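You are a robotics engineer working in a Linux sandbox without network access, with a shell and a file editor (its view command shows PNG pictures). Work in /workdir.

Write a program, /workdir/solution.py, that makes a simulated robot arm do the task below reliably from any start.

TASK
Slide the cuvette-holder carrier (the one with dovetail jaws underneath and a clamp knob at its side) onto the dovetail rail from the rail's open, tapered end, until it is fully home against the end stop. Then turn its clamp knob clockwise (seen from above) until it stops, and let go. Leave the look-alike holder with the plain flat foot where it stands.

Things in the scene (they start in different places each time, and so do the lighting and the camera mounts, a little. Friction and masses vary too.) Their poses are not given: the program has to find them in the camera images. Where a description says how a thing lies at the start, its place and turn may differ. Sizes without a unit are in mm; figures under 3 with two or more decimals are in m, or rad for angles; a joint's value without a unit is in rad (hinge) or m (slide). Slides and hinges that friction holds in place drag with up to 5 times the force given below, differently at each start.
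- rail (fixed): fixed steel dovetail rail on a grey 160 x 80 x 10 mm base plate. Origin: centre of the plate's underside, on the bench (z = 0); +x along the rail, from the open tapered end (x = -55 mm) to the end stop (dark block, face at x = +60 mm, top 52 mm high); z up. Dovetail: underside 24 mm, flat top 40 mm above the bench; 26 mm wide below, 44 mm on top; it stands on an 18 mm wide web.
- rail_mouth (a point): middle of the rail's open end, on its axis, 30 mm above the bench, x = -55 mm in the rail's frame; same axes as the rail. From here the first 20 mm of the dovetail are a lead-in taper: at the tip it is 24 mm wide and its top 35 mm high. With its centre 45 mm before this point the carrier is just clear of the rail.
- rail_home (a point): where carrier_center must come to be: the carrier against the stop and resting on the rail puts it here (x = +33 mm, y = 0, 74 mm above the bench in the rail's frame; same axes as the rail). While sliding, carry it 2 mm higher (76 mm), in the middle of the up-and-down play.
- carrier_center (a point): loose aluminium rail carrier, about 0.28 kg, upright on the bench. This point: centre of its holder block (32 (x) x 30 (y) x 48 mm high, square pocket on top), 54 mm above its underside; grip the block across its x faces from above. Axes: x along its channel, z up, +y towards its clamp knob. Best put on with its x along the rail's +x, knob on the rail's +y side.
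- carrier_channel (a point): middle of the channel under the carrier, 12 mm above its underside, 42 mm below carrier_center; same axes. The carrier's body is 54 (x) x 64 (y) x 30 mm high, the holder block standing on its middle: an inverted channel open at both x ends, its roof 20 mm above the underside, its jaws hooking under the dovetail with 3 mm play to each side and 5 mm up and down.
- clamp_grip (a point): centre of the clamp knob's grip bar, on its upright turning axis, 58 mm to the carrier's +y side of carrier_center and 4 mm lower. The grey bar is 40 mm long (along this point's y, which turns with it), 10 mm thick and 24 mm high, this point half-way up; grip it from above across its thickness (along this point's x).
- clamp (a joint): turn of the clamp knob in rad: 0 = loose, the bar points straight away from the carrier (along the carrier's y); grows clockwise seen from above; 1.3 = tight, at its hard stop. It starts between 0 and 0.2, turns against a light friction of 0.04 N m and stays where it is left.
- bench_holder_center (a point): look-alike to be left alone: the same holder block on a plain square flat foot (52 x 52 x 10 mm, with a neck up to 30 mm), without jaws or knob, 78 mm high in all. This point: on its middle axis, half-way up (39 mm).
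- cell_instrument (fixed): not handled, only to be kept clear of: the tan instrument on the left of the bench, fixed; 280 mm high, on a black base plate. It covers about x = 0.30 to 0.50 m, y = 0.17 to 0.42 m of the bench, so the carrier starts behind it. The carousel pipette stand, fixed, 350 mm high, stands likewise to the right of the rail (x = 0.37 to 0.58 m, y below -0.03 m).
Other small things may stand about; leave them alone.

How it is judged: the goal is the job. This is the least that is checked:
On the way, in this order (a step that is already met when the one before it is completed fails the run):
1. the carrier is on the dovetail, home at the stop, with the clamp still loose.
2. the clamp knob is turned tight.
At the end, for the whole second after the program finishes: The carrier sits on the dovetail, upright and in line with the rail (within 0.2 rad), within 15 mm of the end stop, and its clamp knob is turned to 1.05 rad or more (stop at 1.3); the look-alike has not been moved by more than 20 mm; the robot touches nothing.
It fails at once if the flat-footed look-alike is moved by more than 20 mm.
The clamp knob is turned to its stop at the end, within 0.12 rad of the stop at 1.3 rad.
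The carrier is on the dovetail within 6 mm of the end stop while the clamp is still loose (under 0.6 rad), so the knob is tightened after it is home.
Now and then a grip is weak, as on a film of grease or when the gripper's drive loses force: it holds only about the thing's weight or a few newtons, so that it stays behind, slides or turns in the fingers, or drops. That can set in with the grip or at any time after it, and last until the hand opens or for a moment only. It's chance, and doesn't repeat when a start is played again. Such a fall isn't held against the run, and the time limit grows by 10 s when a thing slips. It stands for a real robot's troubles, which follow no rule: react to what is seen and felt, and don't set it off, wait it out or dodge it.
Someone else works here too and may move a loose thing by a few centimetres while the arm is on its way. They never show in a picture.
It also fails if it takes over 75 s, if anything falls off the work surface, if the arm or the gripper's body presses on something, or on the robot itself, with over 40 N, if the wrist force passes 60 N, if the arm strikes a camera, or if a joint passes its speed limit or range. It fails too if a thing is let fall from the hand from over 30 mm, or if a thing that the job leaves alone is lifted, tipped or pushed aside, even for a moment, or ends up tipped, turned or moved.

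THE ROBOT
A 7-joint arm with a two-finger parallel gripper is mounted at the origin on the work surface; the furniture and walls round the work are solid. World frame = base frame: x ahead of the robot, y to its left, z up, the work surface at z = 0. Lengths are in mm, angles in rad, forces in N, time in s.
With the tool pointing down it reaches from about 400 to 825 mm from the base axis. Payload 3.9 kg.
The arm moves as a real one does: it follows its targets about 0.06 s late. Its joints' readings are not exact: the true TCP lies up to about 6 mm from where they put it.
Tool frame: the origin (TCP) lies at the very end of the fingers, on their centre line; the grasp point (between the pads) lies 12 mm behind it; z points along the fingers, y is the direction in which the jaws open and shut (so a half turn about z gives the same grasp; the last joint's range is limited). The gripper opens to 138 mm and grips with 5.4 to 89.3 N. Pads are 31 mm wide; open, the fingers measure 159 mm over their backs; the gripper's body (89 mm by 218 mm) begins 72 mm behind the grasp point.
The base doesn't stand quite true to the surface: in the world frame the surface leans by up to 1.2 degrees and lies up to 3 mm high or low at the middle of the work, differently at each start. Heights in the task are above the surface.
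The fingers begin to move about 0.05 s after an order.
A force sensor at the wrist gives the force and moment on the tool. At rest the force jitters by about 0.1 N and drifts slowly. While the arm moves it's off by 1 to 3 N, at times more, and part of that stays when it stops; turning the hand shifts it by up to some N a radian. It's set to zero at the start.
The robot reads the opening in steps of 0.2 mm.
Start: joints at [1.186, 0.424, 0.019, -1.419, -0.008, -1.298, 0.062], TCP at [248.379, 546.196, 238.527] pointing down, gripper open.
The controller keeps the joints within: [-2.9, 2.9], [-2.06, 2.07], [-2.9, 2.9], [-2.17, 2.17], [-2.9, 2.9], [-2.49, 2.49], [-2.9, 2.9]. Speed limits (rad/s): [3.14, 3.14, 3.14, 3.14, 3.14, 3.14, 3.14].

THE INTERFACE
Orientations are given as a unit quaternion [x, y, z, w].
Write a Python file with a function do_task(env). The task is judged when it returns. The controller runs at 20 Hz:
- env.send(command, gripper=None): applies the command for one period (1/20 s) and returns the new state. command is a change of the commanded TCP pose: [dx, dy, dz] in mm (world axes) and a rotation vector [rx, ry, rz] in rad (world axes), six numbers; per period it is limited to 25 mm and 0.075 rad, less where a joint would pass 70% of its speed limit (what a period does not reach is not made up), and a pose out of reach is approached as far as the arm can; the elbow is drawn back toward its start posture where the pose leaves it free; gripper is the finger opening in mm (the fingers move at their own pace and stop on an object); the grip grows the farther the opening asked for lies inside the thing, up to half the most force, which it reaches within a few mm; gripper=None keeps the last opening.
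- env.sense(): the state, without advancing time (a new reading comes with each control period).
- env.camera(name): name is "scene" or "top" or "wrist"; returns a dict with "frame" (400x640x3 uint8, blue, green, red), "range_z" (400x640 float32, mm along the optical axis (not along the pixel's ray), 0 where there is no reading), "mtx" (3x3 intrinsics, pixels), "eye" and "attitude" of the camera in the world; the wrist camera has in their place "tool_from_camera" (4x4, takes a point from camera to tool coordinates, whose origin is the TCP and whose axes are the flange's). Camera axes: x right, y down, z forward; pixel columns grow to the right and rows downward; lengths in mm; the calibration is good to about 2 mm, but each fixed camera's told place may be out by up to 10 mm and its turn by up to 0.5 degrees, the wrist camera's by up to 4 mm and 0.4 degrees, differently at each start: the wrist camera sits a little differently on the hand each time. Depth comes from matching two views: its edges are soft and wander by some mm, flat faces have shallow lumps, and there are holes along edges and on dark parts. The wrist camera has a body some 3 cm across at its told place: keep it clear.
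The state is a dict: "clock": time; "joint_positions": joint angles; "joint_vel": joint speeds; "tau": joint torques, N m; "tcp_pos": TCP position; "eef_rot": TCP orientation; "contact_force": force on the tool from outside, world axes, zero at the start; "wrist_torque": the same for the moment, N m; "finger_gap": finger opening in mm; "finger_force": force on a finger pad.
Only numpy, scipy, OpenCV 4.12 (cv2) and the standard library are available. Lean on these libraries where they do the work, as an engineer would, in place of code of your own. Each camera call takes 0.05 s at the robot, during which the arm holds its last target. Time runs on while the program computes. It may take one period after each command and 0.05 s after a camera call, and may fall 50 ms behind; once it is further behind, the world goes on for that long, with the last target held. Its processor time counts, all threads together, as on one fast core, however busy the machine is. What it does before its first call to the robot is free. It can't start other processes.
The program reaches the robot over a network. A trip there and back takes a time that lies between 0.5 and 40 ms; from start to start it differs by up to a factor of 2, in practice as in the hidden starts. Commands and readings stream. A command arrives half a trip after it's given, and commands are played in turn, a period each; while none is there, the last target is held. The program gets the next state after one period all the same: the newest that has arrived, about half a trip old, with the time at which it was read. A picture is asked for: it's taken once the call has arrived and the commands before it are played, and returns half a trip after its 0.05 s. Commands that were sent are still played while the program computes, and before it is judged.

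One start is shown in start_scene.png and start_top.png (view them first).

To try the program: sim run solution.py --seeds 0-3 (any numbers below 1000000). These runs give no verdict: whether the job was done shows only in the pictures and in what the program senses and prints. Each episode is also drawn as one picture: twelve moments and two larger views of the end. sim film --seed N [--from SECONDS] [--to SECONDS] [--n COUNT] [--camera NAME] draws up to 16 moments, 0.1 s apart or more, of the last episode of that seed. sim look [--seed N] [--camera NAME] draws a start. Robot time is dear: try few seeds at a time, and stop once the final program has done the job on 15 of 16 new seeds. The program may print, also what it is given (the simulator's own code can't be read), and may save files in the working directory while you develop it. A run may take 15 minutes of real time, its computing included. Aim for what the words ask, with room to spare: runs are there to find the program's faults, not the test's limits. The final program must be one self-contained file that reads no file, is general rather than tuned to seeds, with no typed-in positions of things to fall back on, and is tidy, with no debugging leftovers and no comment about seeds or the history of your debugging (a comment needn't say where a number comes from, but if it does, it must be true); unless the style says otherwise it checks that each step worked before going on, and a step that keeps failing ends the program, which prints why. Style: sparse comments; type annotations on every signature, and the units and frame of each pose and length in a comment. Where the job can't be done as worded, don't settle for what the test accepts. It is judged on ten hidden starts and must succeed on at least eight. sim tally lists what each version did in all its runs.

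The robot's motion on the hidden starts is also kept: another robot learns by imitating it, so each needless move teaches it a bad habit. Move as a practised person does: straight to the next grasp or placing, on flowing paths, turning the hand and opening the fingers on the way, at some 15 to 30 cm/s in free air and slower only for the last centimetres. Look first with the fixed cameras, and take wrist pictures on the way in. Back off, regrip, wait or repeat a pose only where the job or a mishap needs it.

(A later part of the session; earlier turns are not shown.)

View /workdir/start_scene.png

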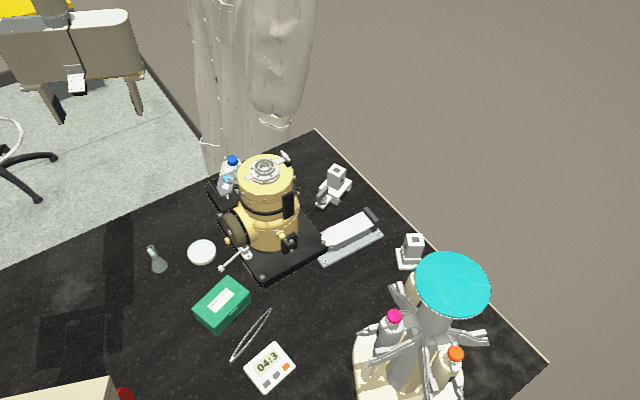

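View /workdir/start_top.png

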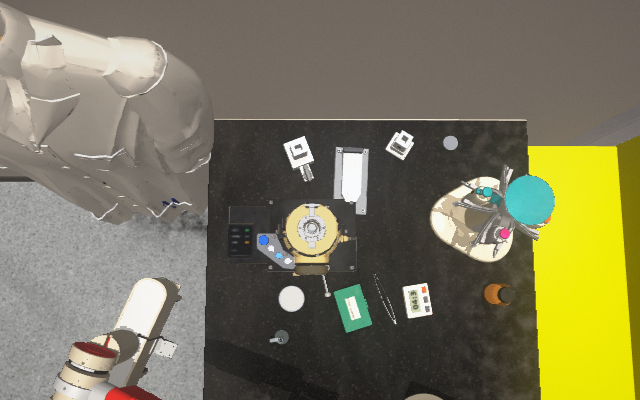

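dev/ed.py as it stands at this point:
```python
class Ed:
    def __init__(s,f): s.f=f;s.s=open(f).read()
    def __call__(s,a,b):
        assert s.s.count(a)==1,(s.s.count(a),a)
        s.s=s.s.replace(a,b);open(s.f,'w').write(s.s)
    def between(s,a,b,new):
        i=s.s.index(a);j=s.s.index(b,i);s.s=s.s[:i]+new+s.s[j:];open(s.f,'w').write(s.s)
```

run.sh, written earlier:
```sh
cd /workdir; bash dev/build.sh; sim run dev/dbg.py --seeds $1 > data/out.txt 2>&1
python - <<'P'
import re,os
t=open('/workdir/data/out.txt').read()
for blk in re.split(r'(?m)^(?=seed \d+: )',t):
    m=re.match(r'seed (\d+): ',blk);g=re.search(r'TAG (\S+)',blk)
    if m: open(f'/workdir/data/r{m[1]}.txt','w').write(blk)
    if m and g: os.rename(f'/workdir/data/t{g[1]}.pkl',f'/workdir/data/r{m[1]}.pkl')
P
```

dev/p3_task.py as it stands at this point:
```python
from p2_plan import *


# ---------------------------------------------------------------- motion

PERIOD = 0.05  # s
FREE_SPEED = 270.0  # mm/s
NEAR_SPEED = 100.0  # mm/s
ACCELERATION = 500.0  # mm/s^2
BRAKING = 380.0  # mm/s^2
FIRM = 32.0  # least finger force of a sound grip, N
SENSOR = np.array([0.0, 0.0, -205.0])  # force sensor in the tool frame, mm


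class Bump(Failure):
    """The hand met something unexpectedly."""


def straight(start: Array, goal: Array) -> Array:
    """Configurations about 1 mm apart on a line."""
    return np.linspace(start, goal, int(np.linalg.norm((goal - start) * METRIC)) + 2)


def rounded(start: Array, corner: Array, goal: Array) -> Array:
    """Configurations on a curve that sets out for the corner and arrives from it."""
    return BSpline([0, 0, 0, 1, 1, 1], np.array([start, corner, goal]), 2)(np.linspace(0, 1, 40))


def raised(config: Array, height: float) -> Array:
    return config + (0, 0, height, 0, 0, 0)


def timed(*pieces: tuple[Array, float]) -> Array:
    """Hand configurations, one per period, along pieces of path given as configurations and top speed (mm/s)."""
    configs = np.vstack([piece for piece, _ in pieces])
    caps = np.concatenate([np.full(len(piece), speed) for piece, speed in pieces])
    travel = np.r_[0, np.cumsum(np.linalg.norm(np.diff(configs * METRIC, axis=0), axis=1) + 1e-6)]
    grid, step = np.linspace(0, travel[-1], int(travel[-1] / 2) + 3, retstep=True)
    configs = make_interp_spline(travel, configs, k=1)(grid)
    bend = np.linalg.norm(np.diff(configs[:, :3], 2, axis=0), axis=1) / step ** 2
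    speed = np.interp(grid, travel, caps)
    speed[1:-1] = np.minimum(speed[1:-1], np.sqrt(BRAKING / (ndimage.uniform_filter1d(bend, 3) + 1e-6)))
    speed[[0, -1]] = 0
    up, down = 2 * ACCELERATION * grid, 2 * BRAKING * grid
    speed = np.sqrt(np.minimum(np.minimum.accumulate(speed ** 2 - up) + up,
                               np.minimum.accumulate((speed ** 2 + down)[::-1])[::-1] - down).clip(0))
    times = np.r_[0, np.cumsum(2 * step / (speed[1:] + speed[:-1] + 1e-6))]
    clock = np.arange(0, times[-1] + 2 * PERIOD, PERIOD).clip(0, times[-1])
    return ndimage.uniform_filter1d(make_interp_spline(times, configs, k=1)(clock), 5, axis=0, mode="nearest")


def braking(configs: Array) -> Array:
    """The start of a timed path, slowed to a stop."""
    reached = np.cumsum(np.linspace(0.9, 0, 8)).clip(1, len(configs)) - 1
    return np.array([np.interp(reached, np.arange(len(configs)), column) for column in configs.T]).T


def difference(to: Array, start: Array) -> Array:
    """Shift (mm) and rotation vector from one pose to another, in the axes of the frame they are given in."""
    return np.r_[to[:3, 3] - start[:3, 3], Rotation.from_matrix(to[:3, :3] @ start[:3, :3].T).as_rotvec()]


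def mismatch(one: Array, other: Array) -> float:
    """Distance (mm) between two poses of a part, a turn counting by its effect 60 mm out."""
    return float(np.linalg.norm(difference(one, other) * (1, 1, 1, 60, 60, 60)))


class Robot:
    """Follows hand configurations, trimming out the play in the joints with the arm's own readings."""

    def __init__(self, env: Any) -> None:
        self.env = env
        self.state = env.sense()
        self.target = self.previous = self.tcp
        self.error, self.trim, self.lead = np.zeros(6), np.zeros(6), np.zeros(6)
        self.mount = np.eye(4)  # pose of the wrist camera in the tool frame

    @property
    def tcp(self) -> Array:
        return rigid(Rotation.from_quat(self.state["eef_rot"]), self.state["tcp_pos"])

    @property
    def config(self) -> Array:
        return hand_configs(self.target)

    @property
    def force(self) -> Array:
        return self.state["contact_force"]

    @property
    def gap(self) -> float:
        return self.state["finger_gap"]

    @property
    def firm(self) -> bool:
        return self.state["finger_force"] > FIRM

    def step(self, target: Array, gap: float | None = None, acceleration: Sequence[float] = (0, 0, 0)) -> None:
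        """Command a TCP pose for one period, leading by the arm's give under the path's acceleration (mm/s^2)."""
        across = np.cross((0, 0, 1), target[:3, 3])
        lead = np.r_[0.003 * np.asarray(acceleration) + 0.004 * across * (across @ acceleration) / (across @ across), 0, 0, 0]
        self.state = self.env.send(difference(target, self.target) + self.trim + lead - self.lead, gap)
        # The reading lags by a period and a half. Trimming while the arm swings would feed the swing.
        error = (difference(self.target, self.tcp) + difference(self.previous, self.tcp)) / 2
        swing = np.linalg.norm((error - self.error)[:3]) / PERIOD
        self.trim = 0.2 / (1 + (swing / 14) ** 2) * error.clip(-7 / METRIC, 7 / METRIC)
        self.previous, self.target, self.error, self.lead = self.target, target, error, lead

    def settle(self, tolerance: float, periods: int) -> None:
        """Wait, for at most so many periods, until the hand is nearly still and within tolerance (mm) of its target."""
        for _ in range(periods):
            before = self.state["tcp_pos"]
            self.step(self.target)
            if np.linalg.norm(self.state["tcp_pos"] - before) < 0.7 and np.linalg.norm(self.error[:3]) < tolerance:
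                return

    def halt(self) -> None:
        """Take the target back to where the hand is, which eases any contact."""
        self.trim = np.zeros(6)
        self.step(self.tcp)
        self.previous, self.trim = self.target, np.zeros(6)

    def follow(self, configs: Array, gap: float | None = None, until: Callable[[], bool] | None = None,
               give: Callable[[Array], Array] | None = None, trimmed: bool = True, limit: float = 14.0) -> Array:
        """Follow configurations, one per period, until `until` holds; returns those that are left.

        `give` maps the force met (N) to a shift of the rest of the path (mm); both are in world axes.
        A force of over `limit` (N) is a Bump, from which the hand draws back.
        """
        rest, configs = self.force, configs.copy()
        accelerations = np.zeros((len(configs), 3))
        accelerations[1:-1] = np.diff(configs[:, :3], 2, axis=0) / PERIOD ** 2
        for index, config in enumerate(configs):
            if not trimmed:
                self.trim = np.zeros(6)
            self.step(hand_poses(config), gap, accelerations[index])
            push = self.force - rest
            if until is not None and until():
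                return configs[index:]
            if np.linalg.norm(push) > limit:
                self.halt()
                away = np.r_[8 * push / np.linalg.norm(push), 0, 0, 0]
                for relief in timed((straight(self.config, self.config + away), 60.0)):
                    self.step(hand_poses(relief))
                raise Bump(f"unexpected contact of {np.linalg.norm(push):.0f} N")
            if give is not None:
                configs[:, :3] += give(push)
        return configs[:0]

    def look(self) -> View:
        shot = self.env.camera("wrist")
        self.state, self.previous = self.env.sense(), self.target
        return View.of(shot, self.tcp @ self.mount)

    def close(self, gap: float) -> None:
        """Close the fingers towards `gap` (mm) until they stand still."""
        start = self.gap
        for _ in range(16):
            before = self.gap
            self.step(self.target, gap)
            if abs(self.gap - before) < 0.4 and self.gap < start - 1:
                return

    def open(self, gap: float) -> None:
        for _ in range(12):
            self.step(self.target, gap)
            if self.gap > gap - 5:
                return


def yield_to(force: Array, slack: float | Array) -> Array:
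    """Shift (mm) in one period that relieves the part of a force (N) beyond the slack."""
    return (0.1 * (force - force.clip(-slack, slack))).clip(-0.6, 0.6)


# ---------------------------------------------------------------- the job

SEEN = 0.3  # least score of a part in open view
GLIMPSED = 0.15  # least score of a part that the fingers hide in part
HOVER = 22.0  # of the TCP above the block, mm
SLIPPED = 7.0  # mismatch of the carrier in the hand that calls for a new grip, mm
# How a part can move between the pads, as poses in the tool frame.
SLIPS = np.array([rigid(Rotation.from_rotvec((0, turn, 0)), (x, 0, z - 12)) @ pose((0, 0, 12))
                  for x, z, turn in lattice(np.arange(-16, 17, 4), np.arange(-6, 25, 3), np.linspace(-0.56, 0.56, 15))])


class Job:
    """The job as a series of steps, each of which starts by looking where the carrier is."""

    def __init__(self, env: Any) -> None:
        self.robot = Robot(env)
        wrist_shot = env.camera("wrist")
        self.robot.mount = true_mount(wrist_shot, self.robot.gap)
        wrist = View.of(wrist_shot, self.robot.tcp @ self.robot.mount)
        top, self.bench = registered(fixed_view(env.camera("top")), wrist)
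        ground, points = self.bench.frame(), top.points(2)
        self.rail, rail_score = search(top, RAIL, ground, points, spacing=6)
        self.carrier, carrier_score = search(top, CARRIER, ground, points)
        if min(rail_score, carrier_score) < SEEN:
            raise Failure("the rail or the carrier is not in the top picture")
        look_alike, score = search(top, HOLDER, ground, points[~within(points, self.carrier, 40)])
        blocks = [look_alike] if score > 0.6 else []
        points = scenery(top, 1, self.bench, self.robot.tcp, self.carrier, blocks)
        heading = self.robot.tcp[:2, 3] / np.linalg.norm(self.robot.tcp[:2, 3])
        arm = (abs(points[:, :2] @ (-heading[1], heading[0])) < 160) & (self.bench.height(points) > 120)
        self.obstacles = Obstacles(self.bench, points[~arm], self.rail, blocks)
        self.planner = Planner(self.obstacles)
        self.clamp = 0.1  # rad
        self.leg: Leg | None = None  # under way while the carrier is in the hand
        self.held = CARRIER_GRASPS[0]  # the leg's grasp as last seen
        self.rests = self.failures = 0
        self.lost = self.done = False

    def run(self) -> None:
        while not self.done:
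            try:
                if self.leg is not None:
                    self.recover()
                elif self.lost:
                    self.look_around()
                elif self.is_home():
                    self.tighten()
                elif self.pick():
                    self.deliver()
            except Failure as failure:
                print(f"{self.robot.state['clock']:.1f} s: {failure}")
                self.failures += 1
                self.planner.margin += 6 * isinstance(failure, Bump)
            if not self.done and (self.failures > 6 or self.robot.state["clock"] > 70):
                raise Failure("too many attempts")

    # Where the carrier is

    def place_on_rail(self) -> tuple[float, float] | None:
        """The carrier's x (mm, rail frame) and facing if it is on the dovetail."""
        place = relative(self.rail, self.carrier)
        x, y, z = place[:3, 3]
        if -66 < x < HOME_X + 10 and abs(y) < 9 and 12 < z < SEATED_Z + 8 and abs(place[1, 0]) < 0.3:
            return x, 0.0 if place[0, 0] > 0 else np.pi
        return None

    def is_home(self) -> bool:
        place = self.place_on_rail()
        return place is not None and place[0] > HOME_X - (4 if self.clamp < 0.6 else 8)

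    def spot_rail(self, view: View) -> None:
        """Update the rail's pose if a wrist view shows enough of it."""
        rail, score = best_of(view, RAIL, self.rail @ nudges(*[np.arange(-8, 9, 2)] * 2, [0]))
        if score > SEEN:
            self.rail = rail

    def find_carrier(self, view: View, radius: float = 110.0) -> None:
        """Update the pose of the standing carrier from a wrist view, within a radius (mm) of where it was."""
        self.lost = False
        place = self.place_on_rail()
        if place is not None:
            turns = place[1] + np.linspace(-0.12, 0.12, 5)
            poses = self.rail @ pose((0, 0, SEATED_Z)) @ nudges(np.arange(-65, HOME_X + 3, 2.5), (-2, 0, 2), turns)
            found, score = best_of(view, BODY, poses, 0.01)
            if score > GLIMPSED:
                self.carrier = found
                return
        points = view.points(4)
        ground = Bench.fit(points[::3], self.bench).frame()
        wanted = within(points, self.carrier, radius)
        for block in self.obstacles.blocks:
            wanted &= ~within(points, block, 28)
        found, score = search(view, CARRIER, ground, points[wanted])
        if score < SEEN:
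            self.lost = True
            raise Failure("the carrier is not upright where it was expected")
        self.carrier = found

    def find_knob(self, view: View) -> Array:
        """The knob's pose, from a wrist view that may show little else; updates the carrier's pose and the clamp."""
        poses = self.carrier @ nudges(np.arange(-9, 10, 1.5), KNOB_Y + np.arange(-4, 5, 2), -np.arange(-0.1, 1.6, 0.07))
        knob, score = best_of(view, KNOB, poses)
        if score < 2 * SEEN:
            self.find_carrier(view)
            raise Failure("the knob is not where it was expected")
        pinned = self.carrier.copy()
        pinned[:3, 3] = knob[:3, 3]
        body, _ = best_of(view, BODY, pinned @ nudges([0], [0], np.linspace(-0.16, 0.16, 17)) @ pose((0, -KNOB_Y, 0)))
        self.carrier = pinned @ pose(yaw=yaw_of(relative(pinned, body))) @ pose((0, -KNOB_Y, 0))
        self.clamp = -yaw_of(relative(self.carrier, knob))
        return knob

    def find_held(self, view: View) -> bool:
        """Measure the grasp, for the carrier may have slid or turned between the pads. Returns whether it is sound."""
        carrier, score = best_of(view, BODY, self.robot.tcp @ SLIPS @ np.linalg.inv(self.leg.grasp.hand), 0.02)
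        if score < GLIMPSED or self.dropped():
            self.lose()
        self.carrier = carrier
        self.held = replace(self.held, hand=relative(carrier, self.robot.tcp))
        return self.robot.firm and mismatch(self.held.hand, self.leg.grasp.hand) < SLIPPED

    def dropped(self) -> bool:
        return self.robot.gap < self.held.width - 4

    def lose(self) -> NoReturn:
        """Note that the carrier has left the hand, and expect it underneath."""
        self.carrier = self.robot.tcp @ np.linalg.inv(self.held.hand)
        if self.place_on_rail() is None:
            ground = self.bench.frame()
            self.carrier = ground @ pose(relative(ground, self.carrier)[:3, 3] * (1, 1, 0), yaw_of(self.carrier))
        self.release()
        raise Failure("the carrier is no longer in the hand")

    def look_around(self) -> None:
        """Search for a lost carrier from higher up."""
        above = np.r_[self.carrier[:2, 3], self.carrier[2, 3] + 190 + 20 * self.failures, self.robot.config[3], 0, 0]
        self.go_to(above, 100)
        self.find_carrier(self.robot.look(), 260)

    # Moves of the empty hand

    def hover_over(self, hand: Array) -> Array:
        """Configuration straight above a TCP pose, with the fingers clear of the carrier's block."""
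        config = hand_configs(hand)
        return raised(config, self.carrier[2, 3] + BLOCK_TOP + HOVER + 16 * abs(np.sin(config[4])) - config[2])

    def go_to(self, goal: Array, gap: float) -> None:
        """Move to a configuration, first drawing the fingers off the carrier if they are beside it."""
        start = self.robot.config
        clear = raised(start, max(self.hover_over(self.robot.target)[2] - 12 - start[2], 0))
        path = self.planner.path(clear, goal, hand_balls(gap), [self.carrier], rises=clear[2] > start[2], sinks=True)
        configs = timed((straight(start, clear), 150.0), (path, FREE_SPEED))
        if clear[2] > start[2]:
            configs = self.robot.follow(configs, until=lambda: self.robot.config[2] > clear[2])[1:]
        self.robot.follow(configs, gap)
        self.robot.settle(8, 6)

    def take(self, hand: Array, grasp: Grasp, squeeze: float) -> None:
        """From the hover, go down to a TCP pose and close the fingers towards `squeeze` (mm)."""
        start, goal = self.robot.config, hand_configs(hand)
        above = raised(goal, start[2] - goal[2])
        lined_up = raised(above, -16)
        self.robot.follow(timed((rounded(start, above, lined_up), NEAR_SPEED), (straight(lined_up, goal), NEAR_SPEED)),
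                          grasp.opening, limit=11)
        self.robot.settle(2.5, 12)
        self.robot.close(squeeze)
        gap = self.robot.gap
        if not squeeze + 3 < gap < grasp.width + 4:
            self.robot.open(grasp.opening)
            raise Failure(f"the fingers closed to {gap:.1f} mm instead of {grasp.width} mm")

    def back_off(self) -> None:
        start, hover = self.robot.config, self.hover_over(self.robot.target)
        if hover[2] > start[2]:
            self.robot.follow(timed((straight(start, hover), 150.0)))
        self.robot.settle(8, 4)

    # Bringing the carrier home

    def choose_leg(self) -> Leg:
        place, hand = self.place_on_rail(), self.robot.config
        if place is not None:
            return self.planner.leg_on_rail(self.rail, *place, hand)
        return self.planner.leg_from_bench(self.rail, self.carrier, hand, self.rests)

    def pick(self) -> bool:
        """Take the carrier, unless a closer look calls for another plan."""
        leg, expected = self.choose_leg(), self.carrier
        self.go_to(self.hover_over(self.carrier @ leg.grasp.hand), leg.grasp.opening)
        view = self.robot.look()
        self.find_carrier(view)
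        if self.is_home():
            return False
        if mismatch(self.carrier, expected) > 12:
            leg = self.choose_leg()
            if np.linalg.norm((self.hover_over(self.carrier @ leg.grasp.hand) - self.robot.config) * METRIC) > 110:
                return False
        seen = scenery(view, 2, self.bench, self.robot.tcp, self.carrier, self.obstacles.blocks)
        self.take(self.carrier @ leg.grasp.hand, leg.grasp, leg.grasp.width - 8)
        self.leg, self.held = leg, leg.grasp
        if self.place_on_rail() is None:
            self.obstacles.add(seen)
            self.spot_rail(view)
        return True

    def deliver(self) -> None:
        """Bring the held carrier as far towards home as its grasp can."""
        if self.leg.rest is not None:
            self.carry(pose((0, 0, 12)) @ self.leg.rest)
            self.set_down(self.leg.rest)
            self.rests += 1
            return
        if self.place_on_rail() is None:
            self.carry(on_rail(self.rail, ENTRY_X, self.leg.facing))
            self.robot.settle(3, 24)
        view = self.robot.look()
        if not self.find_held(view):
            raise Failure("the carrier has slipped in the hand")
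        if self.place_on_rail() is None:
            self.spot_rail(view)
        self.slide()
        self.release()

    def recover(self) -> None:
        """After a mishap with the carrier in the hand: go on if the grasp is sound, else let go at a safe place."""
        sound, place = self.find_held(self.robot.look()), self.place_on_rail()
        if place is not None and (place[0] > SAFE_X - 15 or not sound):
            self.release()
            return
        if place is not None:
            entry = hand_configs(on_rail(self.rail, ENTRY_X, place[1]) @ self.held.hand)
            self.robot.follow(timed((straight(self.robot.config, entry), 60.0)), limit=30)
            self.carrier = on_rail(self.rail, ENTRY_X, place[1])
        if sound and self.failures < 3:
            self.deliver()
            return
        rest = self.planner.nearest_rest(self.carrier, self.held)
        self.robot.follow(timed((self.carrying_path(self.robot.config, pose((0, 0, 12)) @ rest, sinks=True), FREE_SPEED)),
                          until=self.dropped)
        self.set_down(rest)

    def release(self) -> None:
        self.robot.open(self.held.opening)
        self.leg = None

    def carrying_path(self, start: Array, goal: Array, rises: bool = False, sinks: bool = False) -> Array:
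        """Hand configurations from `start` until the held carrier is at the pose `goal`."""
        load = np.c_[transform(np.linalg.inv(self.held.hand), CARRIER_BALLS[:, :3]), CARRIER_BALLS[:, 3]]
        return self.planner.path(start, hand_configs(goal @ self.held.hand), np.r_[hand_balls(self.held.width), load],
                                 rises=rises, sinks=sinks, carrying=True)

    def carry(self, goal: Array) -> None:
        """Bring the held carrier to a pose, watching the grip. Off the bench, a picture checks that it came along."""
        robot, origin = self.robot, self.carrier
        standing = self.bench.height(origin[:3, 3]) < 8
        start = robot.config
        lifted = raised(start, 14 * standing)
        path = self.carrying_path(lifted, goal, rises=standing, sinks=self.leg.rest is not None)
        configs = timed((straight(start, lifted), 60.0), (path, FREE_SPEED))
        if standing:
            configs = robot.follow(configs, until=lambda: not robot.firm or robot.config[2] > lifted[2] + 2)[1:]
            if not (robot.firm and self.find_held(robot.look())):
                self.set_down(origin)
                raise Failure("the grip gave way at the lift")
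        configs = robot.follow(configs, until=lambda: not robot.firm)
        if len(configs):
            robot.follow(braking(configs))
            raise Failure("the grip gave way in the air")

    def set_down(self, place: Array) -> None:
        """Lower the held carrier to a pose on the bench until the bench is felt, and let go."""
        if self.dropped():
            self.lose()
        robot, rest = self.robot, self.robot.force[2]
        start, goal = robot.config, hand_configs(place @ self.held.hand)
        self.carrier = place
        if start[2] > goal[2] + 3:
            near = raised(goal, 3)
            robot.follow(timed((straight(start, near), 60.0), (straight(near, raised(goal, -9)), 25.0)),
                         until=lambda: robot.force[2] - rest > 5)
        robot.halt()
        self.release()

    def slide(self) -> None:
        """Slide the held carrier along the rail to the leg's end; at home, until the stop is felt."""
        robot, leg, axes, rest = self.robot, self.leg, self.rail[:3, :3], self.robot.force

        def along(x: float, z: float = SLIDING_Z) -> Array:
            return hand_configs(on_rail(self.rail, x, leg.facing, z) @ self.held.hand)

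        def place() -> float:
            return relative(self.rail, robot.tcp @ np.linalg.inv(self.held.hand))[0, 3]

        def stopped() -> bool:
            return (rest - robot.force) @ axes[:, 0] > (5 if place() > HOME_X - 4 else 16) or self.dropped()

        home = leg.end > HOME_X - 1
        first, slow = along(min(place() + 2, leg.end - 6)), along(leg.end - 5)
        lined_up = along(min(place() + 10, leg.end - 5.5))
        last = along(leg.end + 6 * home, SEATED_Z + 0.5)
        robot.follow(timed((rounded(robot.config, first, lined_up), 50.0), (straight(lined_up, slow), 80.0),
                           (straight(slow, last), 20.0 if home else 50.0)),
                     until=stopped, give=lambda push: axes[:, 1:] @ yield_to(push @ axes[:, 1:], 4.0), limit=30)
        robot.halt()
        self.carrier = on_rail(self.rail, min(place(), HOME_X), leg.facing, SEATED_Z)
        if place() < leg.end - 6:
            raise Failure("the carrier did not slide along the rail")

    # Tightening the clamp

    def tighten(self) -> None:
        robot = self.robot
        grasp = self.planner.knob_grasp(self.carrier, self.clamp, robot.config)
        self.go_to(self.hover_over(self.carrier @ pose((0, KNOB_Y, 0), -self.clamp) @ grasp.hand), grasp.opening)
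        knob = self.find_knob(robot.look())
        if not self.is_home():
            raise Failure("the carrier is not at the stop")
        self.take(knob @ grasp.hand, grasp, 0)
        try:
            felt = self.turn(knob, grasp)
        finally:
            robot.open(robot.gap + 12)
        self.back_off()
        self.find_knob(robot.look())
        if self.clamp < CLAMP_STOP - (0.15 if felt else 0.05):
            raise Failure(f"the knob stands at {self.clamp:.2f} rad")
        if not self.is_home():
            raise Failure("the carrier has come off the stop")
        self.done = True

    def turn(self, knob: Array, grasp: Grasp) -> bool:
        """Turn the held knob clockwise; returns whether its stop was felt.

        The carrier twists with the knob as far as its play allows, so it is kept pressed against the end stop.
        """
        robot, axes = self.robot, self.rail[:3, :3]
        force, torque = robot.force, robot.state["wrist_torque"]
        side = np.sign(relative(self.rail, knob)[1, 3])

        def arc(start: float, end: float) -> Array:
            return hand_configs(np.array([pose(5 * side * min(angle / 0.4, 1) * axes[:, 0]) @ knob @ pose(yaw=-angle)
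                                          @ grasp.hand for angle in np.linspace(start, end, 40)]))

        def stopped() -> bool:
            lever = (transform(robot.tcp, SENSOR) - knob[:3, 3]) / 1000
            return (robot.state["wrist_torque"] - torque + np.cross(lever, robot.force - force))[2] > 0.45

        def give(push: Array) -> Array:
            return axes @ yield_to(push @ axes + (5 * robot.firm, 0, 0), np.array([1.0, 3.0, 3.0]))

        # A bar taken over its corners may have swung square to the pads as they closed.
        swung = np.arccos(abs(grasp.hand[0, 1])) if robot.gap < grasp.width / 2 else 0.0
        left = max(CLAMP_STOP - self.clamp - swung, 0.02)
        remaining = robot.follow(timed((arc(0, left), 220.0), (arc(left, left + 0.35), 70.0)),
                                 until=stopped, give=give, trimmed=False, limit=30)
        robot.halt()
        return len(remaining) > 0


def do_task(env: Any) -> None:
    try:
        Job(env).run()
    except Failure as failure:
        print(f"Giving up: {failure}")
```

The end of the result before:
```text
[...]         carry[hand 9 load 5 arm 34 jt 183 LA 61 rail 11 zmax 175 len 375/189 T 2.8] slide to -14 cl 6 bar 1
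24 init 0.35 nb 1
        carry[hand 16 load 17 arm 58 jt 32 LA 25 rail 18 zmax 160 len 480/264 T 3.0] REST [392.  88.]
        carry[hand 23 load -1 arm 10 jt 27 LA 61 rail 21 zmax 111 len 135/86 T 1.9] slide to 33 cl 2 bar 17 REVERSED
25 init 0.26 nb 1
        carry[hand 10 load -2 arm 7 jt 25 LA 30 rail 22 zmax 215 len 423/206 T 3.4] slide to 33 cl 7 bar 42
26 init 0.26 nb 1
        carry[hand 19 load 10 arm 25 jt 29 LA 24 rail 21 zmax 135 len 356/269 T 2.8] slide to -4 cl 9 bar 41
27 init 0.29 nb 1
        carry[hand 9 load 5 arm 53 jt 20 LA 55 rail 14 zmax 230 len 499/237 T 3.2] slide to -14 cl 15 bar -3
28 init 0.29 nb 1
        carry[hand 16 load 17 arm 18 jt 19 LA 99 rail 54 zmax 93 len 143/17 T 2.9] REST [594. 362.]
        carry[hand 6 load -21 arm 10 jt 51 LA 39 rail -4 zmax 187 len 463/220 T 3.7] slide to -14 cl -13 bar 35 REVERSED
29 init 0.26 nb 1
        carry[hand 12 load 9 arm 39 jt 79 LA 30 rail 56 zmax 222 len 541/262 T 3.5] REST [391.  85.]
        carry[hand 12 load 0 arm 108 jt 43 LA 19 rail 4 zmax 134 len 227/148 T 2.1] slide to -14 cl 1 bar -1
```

```bash
cd /workdir/dev; python - <<'E'
from ed import Ed
r=Ed('p3_task.py')
r.between('    def find_carrier','    def find_knob','''    def find_on_rail(self, view: View, facings: Sequence[float], least: float) -> bool:
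        turns = np.add.outer(facings, np.linspace(-0.12, 0.12, 5)).ravel()
        poses = self.rail @ pose((0, 0, SEATED_Z)) @ nudges(np.arange(-65, HOME_X + 3, 2.5), (-2, 0, 2), turns)
        found, score = best_of(view, BODY, poses, 0.01)
        if score > least:
            self.carrier = found
        return score > least

    def find_carrier(self, view: View, radius: float = 110.0) -> None:
        """Update the pose of the standing carrier from a wrist view, within a radius (mm) of where it was."""
        self.lost = False
        place = self.place_on_rail()
        if place is not None and self.find_on_rail(view, [place[1]], GLIMPSED):
            return
        points = view.points(4)
        ground = Bench.fit(points[::3], self.bench).frame()
        wanted = within(points, self.carrier, radius)
        for block in self.obstacles.blocks:
            wanted &= ~within(points, block, 28)
        found, score = search(view, CARRIER, ground, points[wanted])
        if score > SEEN:
            self.carrier = found
        elif not self.find_on_rail(view, (0, np.pi), SEEN):
            self.lost = True
            raise Failure("the carrier is not upright where it was expected")

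''')
r('''        if place is not None and (place[0] > SAFE_X - 15 or not sound):
            self.release()
            return
        if place is not None:
''','''        if place is not None and place[0] > SAFE_X - 15:
            self.release()
        elif place is not None:
''')
r.between('''            self.carrier = on_rail(self.rail, ENTRY_X, place[1])''','    def release','''        elif sound and self.failures < 3:
            self.deliver()
        else:
            rest = self.planner.nearest_rest(self.carrier, self.held)
            path = self.carrying_path(self.robot.config, pose((0, 0, 12)) @ rest, sinks=True)
            self.robot.follow(timed((path, FREE_SPEED)), until=self.dropped)
            self.set_down(rest)

''')
E
cd ..; bash dev/run.sh 3,10,13,27,28; cat data/out.txt
```

```text
seed 3: ran (20.56 s, 0.9 s of it while the program computed)
  peaks (forces smoothed over 0.04 s; joint_speed as a share of its limit): {'wrist_N': 8.38, 'joint_speed': 0.36}; upsets: ['carrier was moved 25 mm at 1.3 s']
  printed:
       0.00- 0.00 choose_leg [90  8] end 33 facing 3.1 rest None | carrier [458.83 421.05   1.55] yaw -1.362 tilt [-16.33  -0.38]
       0.00- 2.88 go_to 
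       2.94- 2.94 find_carrier [447.85 445.83   1.84] yaw -1.294 tilt [-23.17 -11.49] rel [-38.43 313.46   0.74] yaw -1.316 tilt [ -5.77 -11.75] score 0.58
       2.94- 2.94 choose_leg [90  8] end 33 facing 3.1 rest None | carrier [447.85 445.83   1.84] yaw -1.294 tilt [-23.17 -11.49]
       2.94- 4.47 take [90  8] gap 31.9 err [ 0.14 -0.26 -0.4 ] F [-0.16 -0.22  1.33]
       4.47- 4.47 spot_rail [493.2  133.29   2.03] yaw 0.022 tilt [-17.67   0.38] rel [-38.43 313.46   0.74] yaw -1.316 tilt [ -5.77 -11.75] score 0.58 0.00
       5.16- 5.16 find_held True[ 0.13 -0.26 -0.58 -5.7  -4.79 11.16] score 0.52
       4.47- 9.46 carry 
       9.97- 9.97 find_held True[ 0.14 -0.36 -0.84 -4.32 -6.62 12.15] score 0.59
       9.97- 9.97 spot_rail [493.27 137.28   1.62] yaw 0.022 tilt [-18.95  -0.23] rel [-87.31  -4.51  21.15] yaw 3.132 tilt [-2.38  6.93] score 0.59 0.75
       9.97-12.32 slide at [32.18  0.04 20.32] F [-8.01 -2.22  3.35]
      12.53-15.12 go_to 
      15.19-15.19 find_knob clamp 0.089 [32.64  1.12 18.74] yaw 3.124 tilt [-0. -0.][0.76 0.25 0.58] score 0.98 0.67
      15.19-16.39 take [-180    0] gap 39.4 err [-0.55 -0.29 -0.05] F [ 0.14 -0.82  0.83]
      16.39-18.14 turn felt True F [-3.36 -3.04  4.75] shift [ 4.49 -0.17  0.24]
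      19.25-19.25 find_knob clamp 1.314 [31.08  0.73 19.17] yaw 3.095 tilt [-0. -0.][-0.73  0.08  0.85] score 0.98 0.44
    TAG 334.8961 end 19.25
seed 10: ran (26.22 s, 0.92 s of it while the program computed)
  peaks (forces smoothed over 0.04 s; joint_speed as a share of its limit): {'wrist_N': 25.53, 'joint_speed': 0.41}
  printed:
       0.00- 0.00 choose_leg [-180    4] end -14 facing 3.1 rest None | carrier [485.04 428.     4.46] yaw -1.255 tilt [ 15.04 -15.06]
       0.00- 3.05 go_to 
       3.12- 3.12 find_carrier [482.55 426.61   5.49] yaw -1.264 tilt [10.03 -7.04] rel [-152.16  289.31    1.07] yaw -1.169 tilt [-4.94  7.37] score 0.72
       3.12- 4.27 take [-180    4] gap 29.8 err [-0.48 -0.4  -0.2 ] F [ 0.46  0.21 -1.76]
       4.27- 4.27 spot_rail [606.58 124.25  -1.83] yaw -0.095 tilt [ 14.25 -14.84] rel [-152.16  289.31    1.07] yaw -1.169 tilt [-4.94  7.37] score 0.72 0.00
       5.02- 5.02 find_held True[  2.73   0.4    0.25   9.23 -19.24   4.83] score 0.55
       4.27-10.17 carry 
      10.38-10.38 find_held True[  2.53   0.14   0.19   3.85 -11.75  -6.93] score 0.61
      10.38-10.38 spot_rail [603.57 123.27   1.37] yaw -0.094 tilt [ 14.37 -14.76] rel [-82.26   1.8   18.14] yaw -3.131 tilt [-10.29  -3.71] score 0.61 0.55
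      10.38-11.73 slide at [-13.77  -0.2   20.63] F [ 0.64  0.16 -3.52]
      11.88-11.88 choose_leg [180 -12] end 33 facing 3.1 rest None | carrier [590.15 124.27  21.58] yaw 3.047 tilt [ 14.37 -14.76]
      11.88-13.48 go_to 
      13.55-13.55 find_carrier [590.59 124.07  21.78] yaw 3.043 tilt [  6.51 -13.45] rel [-13.32  -0.16  20.2 ] yaw 3.138 tilt [-7.95  0.56] score 0.81
      13.55-14.70 take [180 -12] gap 29.8 err [ 0.02  0.43 -0.24] F [-0.5   0.26  0.3 ]
      14.77-14.77 find_held True[  0.33   0.03  -0.09  -1.72 -11.46  -1.9 ] score 0.58
      14.77-16.07 slide at [33.49 -0.04 20.87] F [-8.27  0.5   4.2 ]
      16.22-18.22 go_to 
      18.28-18.28 find_knob clamp 0.208 [33.54  0.54 20.27] yaw 3.138 tilt [0. 0.][ 0.69  1.55 -0.49] score 0.97 0.76
    19.4 s: unexpected contact of 15 N
      19.38-20.68 go_to 
      20.74-20.74 find_knob clamp 0.075 [32.93  0.15 20.43] yaw 3.122 tilt [0. 0.][ 0.44  0.45 -0.12] score 1.00 0.67
      20.74-22.19 take [-145  -16] gap 34.7 err [-0.31 -1.17  0.04] F [ 0.19 -0.1  -1.17]
      22.19-23.79 turn felt True F [-6.23  1.11  7.72] shift [3.83 0.54 0.13]
      24.91-24.91 find_knob clamp 1.315 [31.43  0.88 21.15] yaw 3.090 tilt [0. 0.][-1.31  0.41  0.19] score 0.97 0.29
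    TAG 368.7013 end 24.9083
seed 13: ran (25.06 s, 0.68 s of it while the program computed)
  peaks (forces smoothed over 0.04 s; joint_speed as a share of its limit): {'wrist_N': 16.54, 'joint_speed': 0.58}; upsets: ['carrier was moved 32 mm at 1.6 s']
  printed:
       0.00- 0.00 choose_leg [0 0] end 33 facing 0.0 rest None | carrier [550.45 336.55   7.48] yaw 1.061 tilt [ 4.49 -6.63]
       0.00- 3.17 go_to 
       3.23- 3.23 find_carrier [535.99 311.96   5.57] yaw 1.052 tilt [ 0.4  -8.49] rel [-54.16 231.29  -1.74] yaw 1.118 tilt [-2.84 -1.89] score 0.70
       3.23- 3.23 choose_leg [ 0 12] end -14 facing 0.0 rest None | carrier [535.99 311.96   5.57] yaw 1.052 tilt [ 0.4  -8.49]
       3.23- 5.04 take [ 0 12] gap 29.8 err [-0.21 -0.13  0.27] F [-0.55  0.9   0.87]
       5.04- 5.04 spot_rail [574.91  77.62   5.59] yaw -0.065 tilt [ 3.36 -6.79] rel [-54.16 231.29  -1.74] yaw 1.118 tilt [-2.84 -1.89] score 0.70 0.00
       5.62- 5.62 find_held True[-1.51  0.15  0.31  1.24 15.95  4.47] score 0.66
       5.04- 9.02 carry 
      10.08-10.08 find_held True[-1.44  0.13  0.06 -3.05  0.72  6.45] score 0.64
      10.08-10.08 spot_rail [578.42  78.7    4.74] yaw -0.068 tilt [ 3.09 -6.97] rel [-89.84  -1.36  23.25] yaw -0.004 tilt [-1.29 -3.52] score 0.64 0.59
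      10.08-11.48 slide at [-13.81  -0.11  20.64] F [ 0.35  1.46 -3.41]
      11.63-11.63 choose_leg [ 0 -4] end 33 facing 0.0 rest None | carrier [564.7   79.49  24.79] yaw -0.068 tilt [ 3.09 -6.97]
      11.63-13.28 go_to 
      13.35-13.35 find_carrier [564.63  78.75  24.51] yaw -0.066 tilt [ 5.56 -0.67] rel [-13.83  -0.75  19.73] yaw 0.002 tilt [2.03 6.45] score 0.80
      13.35-14.50 take [ 0 -4] gap 29.8 err [ 0.    0.69 -0.25] F [ 0.15  1.57 -0.58]
      14.57-14.57 find_held True[ 0.28  0.19  0.21 -2.08 26.   25.9 ] score 0.59
      14.57-15.92 slide at [32.63 -0.28 19.76] F [-6.21  2.17 -0.03]
      16.07-19.07 go_to 
      19.13-19.13 find_knob clamp 0.096 [32.4  -2.64 18.18] yaw 0.020 tilt [-0.  0.][-0.21  3.05  0.65] score 0.97 0.09
      19.13-20.48 take [ 90 -28] gap 9.7 err [-0.89  0.24 -0.77] F [0.79 0.44 0.27]
      20.48-22.58 turn felt True F [-3.02 -8.43  7.41] shift [2.18 4.09 0.33]
      23.75-23.75 find_knob clamp 1.288 [28.56  2.01 19.54] yaw -0.099 tilt [-0.  0.][ 0.43  0.06 -0.05] score 0.89 0.33
    TAG 376.4523 end 23.75
seed 27: ran (25.06 s, 0.88 s of it while the program computed)
  peaks (forces smoothed over 0.04 s; joint_speed as a share of its limit): {'wrist_N': 11.02, 'joint_speed': 0.37}; upsets: ['carrier was moved 32 mm at 1.5 s']
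  printed:
       0.00- 0.00 choose_leg [90  0] end -14 facing 3.1 rest None | carrier [524.32 382.25   6.58] yaw -0.410 tilt [-12.85  -5.36]
       0.00- 2.96 go_to 
       3.02- 3.02 find_carrier [498.19 400.52   5.61] yaw -0.420 tilt [-23.35 -15.31] rel [-109.22  251.46   -0.94] yaw -0.376 tilt [ -9.98 -10.06] score 0.62
       3.02- 3.02 choose_leg [90 12] end -14 facing 3.1 rest None | carrier [498.19 400.52   5.61] yaw -0.420 tilt [-23.35 -15.31]
       3.02- 5.29 take [90 12] gap 31.9 err [-0.67  0.86  0.08] F [-0.1   0.33  0.71]
       5.29- 5.29 spot_rail [596.31 144.53   6.37] yaw -0.044 tilt [-12.95  -5.69] rel [-109.22  251.46   -0.94] yaw -0.376 tilt [ -9.98 -10.06] score 0.62 0.00
       5.93- 5.93 find_held True[-0.27  0.52 -0.12 -0.42 -3.68  0.51] score 0.57
       5.29- 9.93 carry 
      10.65-10.65 find_held True[-0.49  0.28 -0.23 -2.57  6.4  -4.23] score 0.59
      10.65-10.65 spot_rail [593.47 140.75   4.37] yaw -0.047 tilt [-13.21  -6.65] rel [-86.05   5.11  24.14] yaw -3.125 tilt [5.79 4.24] score 0.59 0.75
      10.65-12.00 slide at [-14.53  -0.01  20.62] F [ 0.36  1.32 -3.1 ]
      12.20-12.20 choose_leg [180  -8] end 33 facing 3.1 rest None | carrier [578.69 141.3   24.18] yaw 3.095 tilt [-13.21  -6.65]
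      12.20-14.70 go_to 
      14.76-14.76 find_carrier [579.54 140.38  24.06] yaw 3.088 tilt [-25.16  -4.01] rel [-13.64  -0.88  19.87] yaw 3.135 tilt [-12.07   2.08] score 0.77
      14.76-15.91 take [180  -8] gap 29.8 err [-0.59 -0.07 -0.22] F [-0.7   0.53  0.86]
      15.97-15.97 find_held True[ 0.07 -0.29  0.1   1.04 -0.55 -5.2 ] score 0.59
      15.97-17.27 slide at [34.01 -0.83 20.22] F [-6.41  1.06  2.51]
      17.43-19.48 go_to 
      19.54-19.54 find_knob clamp 0.186 [36.21 -2.25 18.93] yaw 3.133 tilt [0. 0.][1.68 2.36 0.18] score 0.92 0.78
      19.54-20.89 take [-145  -12] gap 36.4 err [-0.85  0.18 -0.2 ] F [-1.42 -0.32  1.1 ]
      20.89-22.59 turn felt True F [-8.43  0.45  7.06] shift [ 3.97  1.3  -0.64]
      23.71-23.71 find_knob clamp 1.331 [33.18 -2.   20.02] yaw 3.113 tilt [0. 0.][0.21 0.08 0.37] score 1.00 0.24
    TAG 332.3199 end 23.7083
seed 28: ran (34.28 s, 1.09 s of it while the program computed)
  peaks (forces smoothed over 0.04 s; joint_speed as a share of its limit): {'wrist_N': 12.17, 'joint_speed': 0.45}
  printed:
       0.00- 0.00 choose_leg [180  -8] end 33 facing 3.1 rest [589.65 343.74] | carrier [590.38 379.22   4.93] yaw -2.639 tilt [-12.38  -3.73]
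       0.00- 3.12 go_to 
       3.19- 3.19 find_carrier [595.13 375.51   6.34] yaw -2.641 tilt [-24.77  -5.9 ] rel [ 15.89 200.2    1.49] yaw -2.528 tilt [-12.14  -4.48] score 0.82
       3.19- 4.34 take [180  -8] gap 29.8 err [ 0.04  0.   -0.23] F [-0.66 -0.28  0.93]
       4.34- 4.34 spot_rail [556.73 178.4    3.82] yaw -0.113 tilt [-12.2   -2.82] rel [ 15.89 200.2    1.49] yaw -2.528 tilt [-12.14  -4.48] score 0.82 0.02
       4.96- 4.96 find_held True[-1.36 -0.03 -0.01  1.31 -1.06 10.68] score 0.58
       4.34- 8.41 carry 
       8.41- 8.86 set_down 
       8.86- 8.86 choose_leg [-180   20] end 14 facing 3.1 rest None | carrier [589.65 343.74   4.79] yaw 1.027 tilt [-12.28  -3.39]
       8.86-11.03 go_to 
      11.09-11.09 find_carrier [588.73 341.36   5.44] yaw 1.033 tilt [-11.86   1.36] rel [ 13.38 165.54   0.78] yaw 1.146 tilt [-0.13  4.2 ] score 0.90
      11.09-12.24 take [-180   20] gap 29.8 err [-0.06  0.36 -0.61] F [-0.87  0.24  0.68]
      12.24-12.24 spot_rail [556.73 178.4    3.82] yaw -0.113 tilt [-12.2   -2.82] rel [ 13.38 165.54   0.78] yaw 1.146 tilt [-0.13  4.2 ] score 0.90 0.00
      12.91-12.91 find_held True[ 0.05 -0.01 -0.88  0.36  0.25  8.4 ] score 0.68
      12.24-16.66 carry 
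      17.93-17.93 find_held True[-0.07 -0.04 -0.88  1.03  2.29  1.61] score 0.63
      17.93-17.93 spot_rail [558.77 171.03   4.65] yaw -0.132 tilt [-12.32  -2.68] rel [-88.75  -0.21  21.42] yaw -3.137 tilt [4.42 0.18] score 0.63 0.42
      17.93-19.73 slide at [14.2  -0.34 20.78] F [-0.73  5.53 -5.81]
      19.88-19.88 choose_leg [-90 -12] end 33 facing 3.1 rest None | carrier [572.59 169.11  24.82] yaw 3.010 tilt [-12.32  -2.68]
      19.88-23.40 go_to 
      23.47-23.47 find_carrier [574.69 165.87  23.82] yaw 3.008 tilt [-17.01  -0.39] rel [16.69 -2.94 18.98] yaw 3.140 tilt [-4.95  1.65] score 0.78
      23.47-25.22 take [-90 -12] gap 31.9 err [-0.78  4.97 -0.14] F [ 0.3   0.66 -2.01]
      25.28-25.28 find_held True[-0.02 -2.22 -1.11  4.53  1.46  0.36] score 0.58
      25.28-26.18 slide at [31.92 -0.01 20.33] F [-7.53  5.42 -0.83]
      26.38-28.23 go_to 
      28.30-28.30 find_knob clamp 0.026 [32.1   0.84 19.29] yaw -3.139 tilt [0. 0.][0.01 0.14 0.62] score 0.98 0.95
      28.30-30.00 take [-90  -4] gap 9.9 err [-0.42  1.82 -0.14] F [0.26 0.52 0.77]
      30.00-31.85 turn felt True F [-5.43  1.69  8.12] shift [ 1.56 -0.97 -0.09]
      32.97-32.97 find_knob clamp 1.313 [31.92 -0.26 20.28] yaw 3.124 tilt [0. 0.][-0.04 -0.29  0.05] score 0.98 0.81
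    TAG 314.5777 end 32.9667
seed 3 drawn, picture: /workdir/pics/film_48_3.png
seed 10 drawn, picture: /workdir/pics/film_48_10.png
seed 13 drawn, picture: /workdir/pics/film_48_13.png
seed 27 drawn, picture: /workdir/pics/film_48_27.png
seed 28 drawn, picture: /workdir/pics/film_48_28.png
5 run
```

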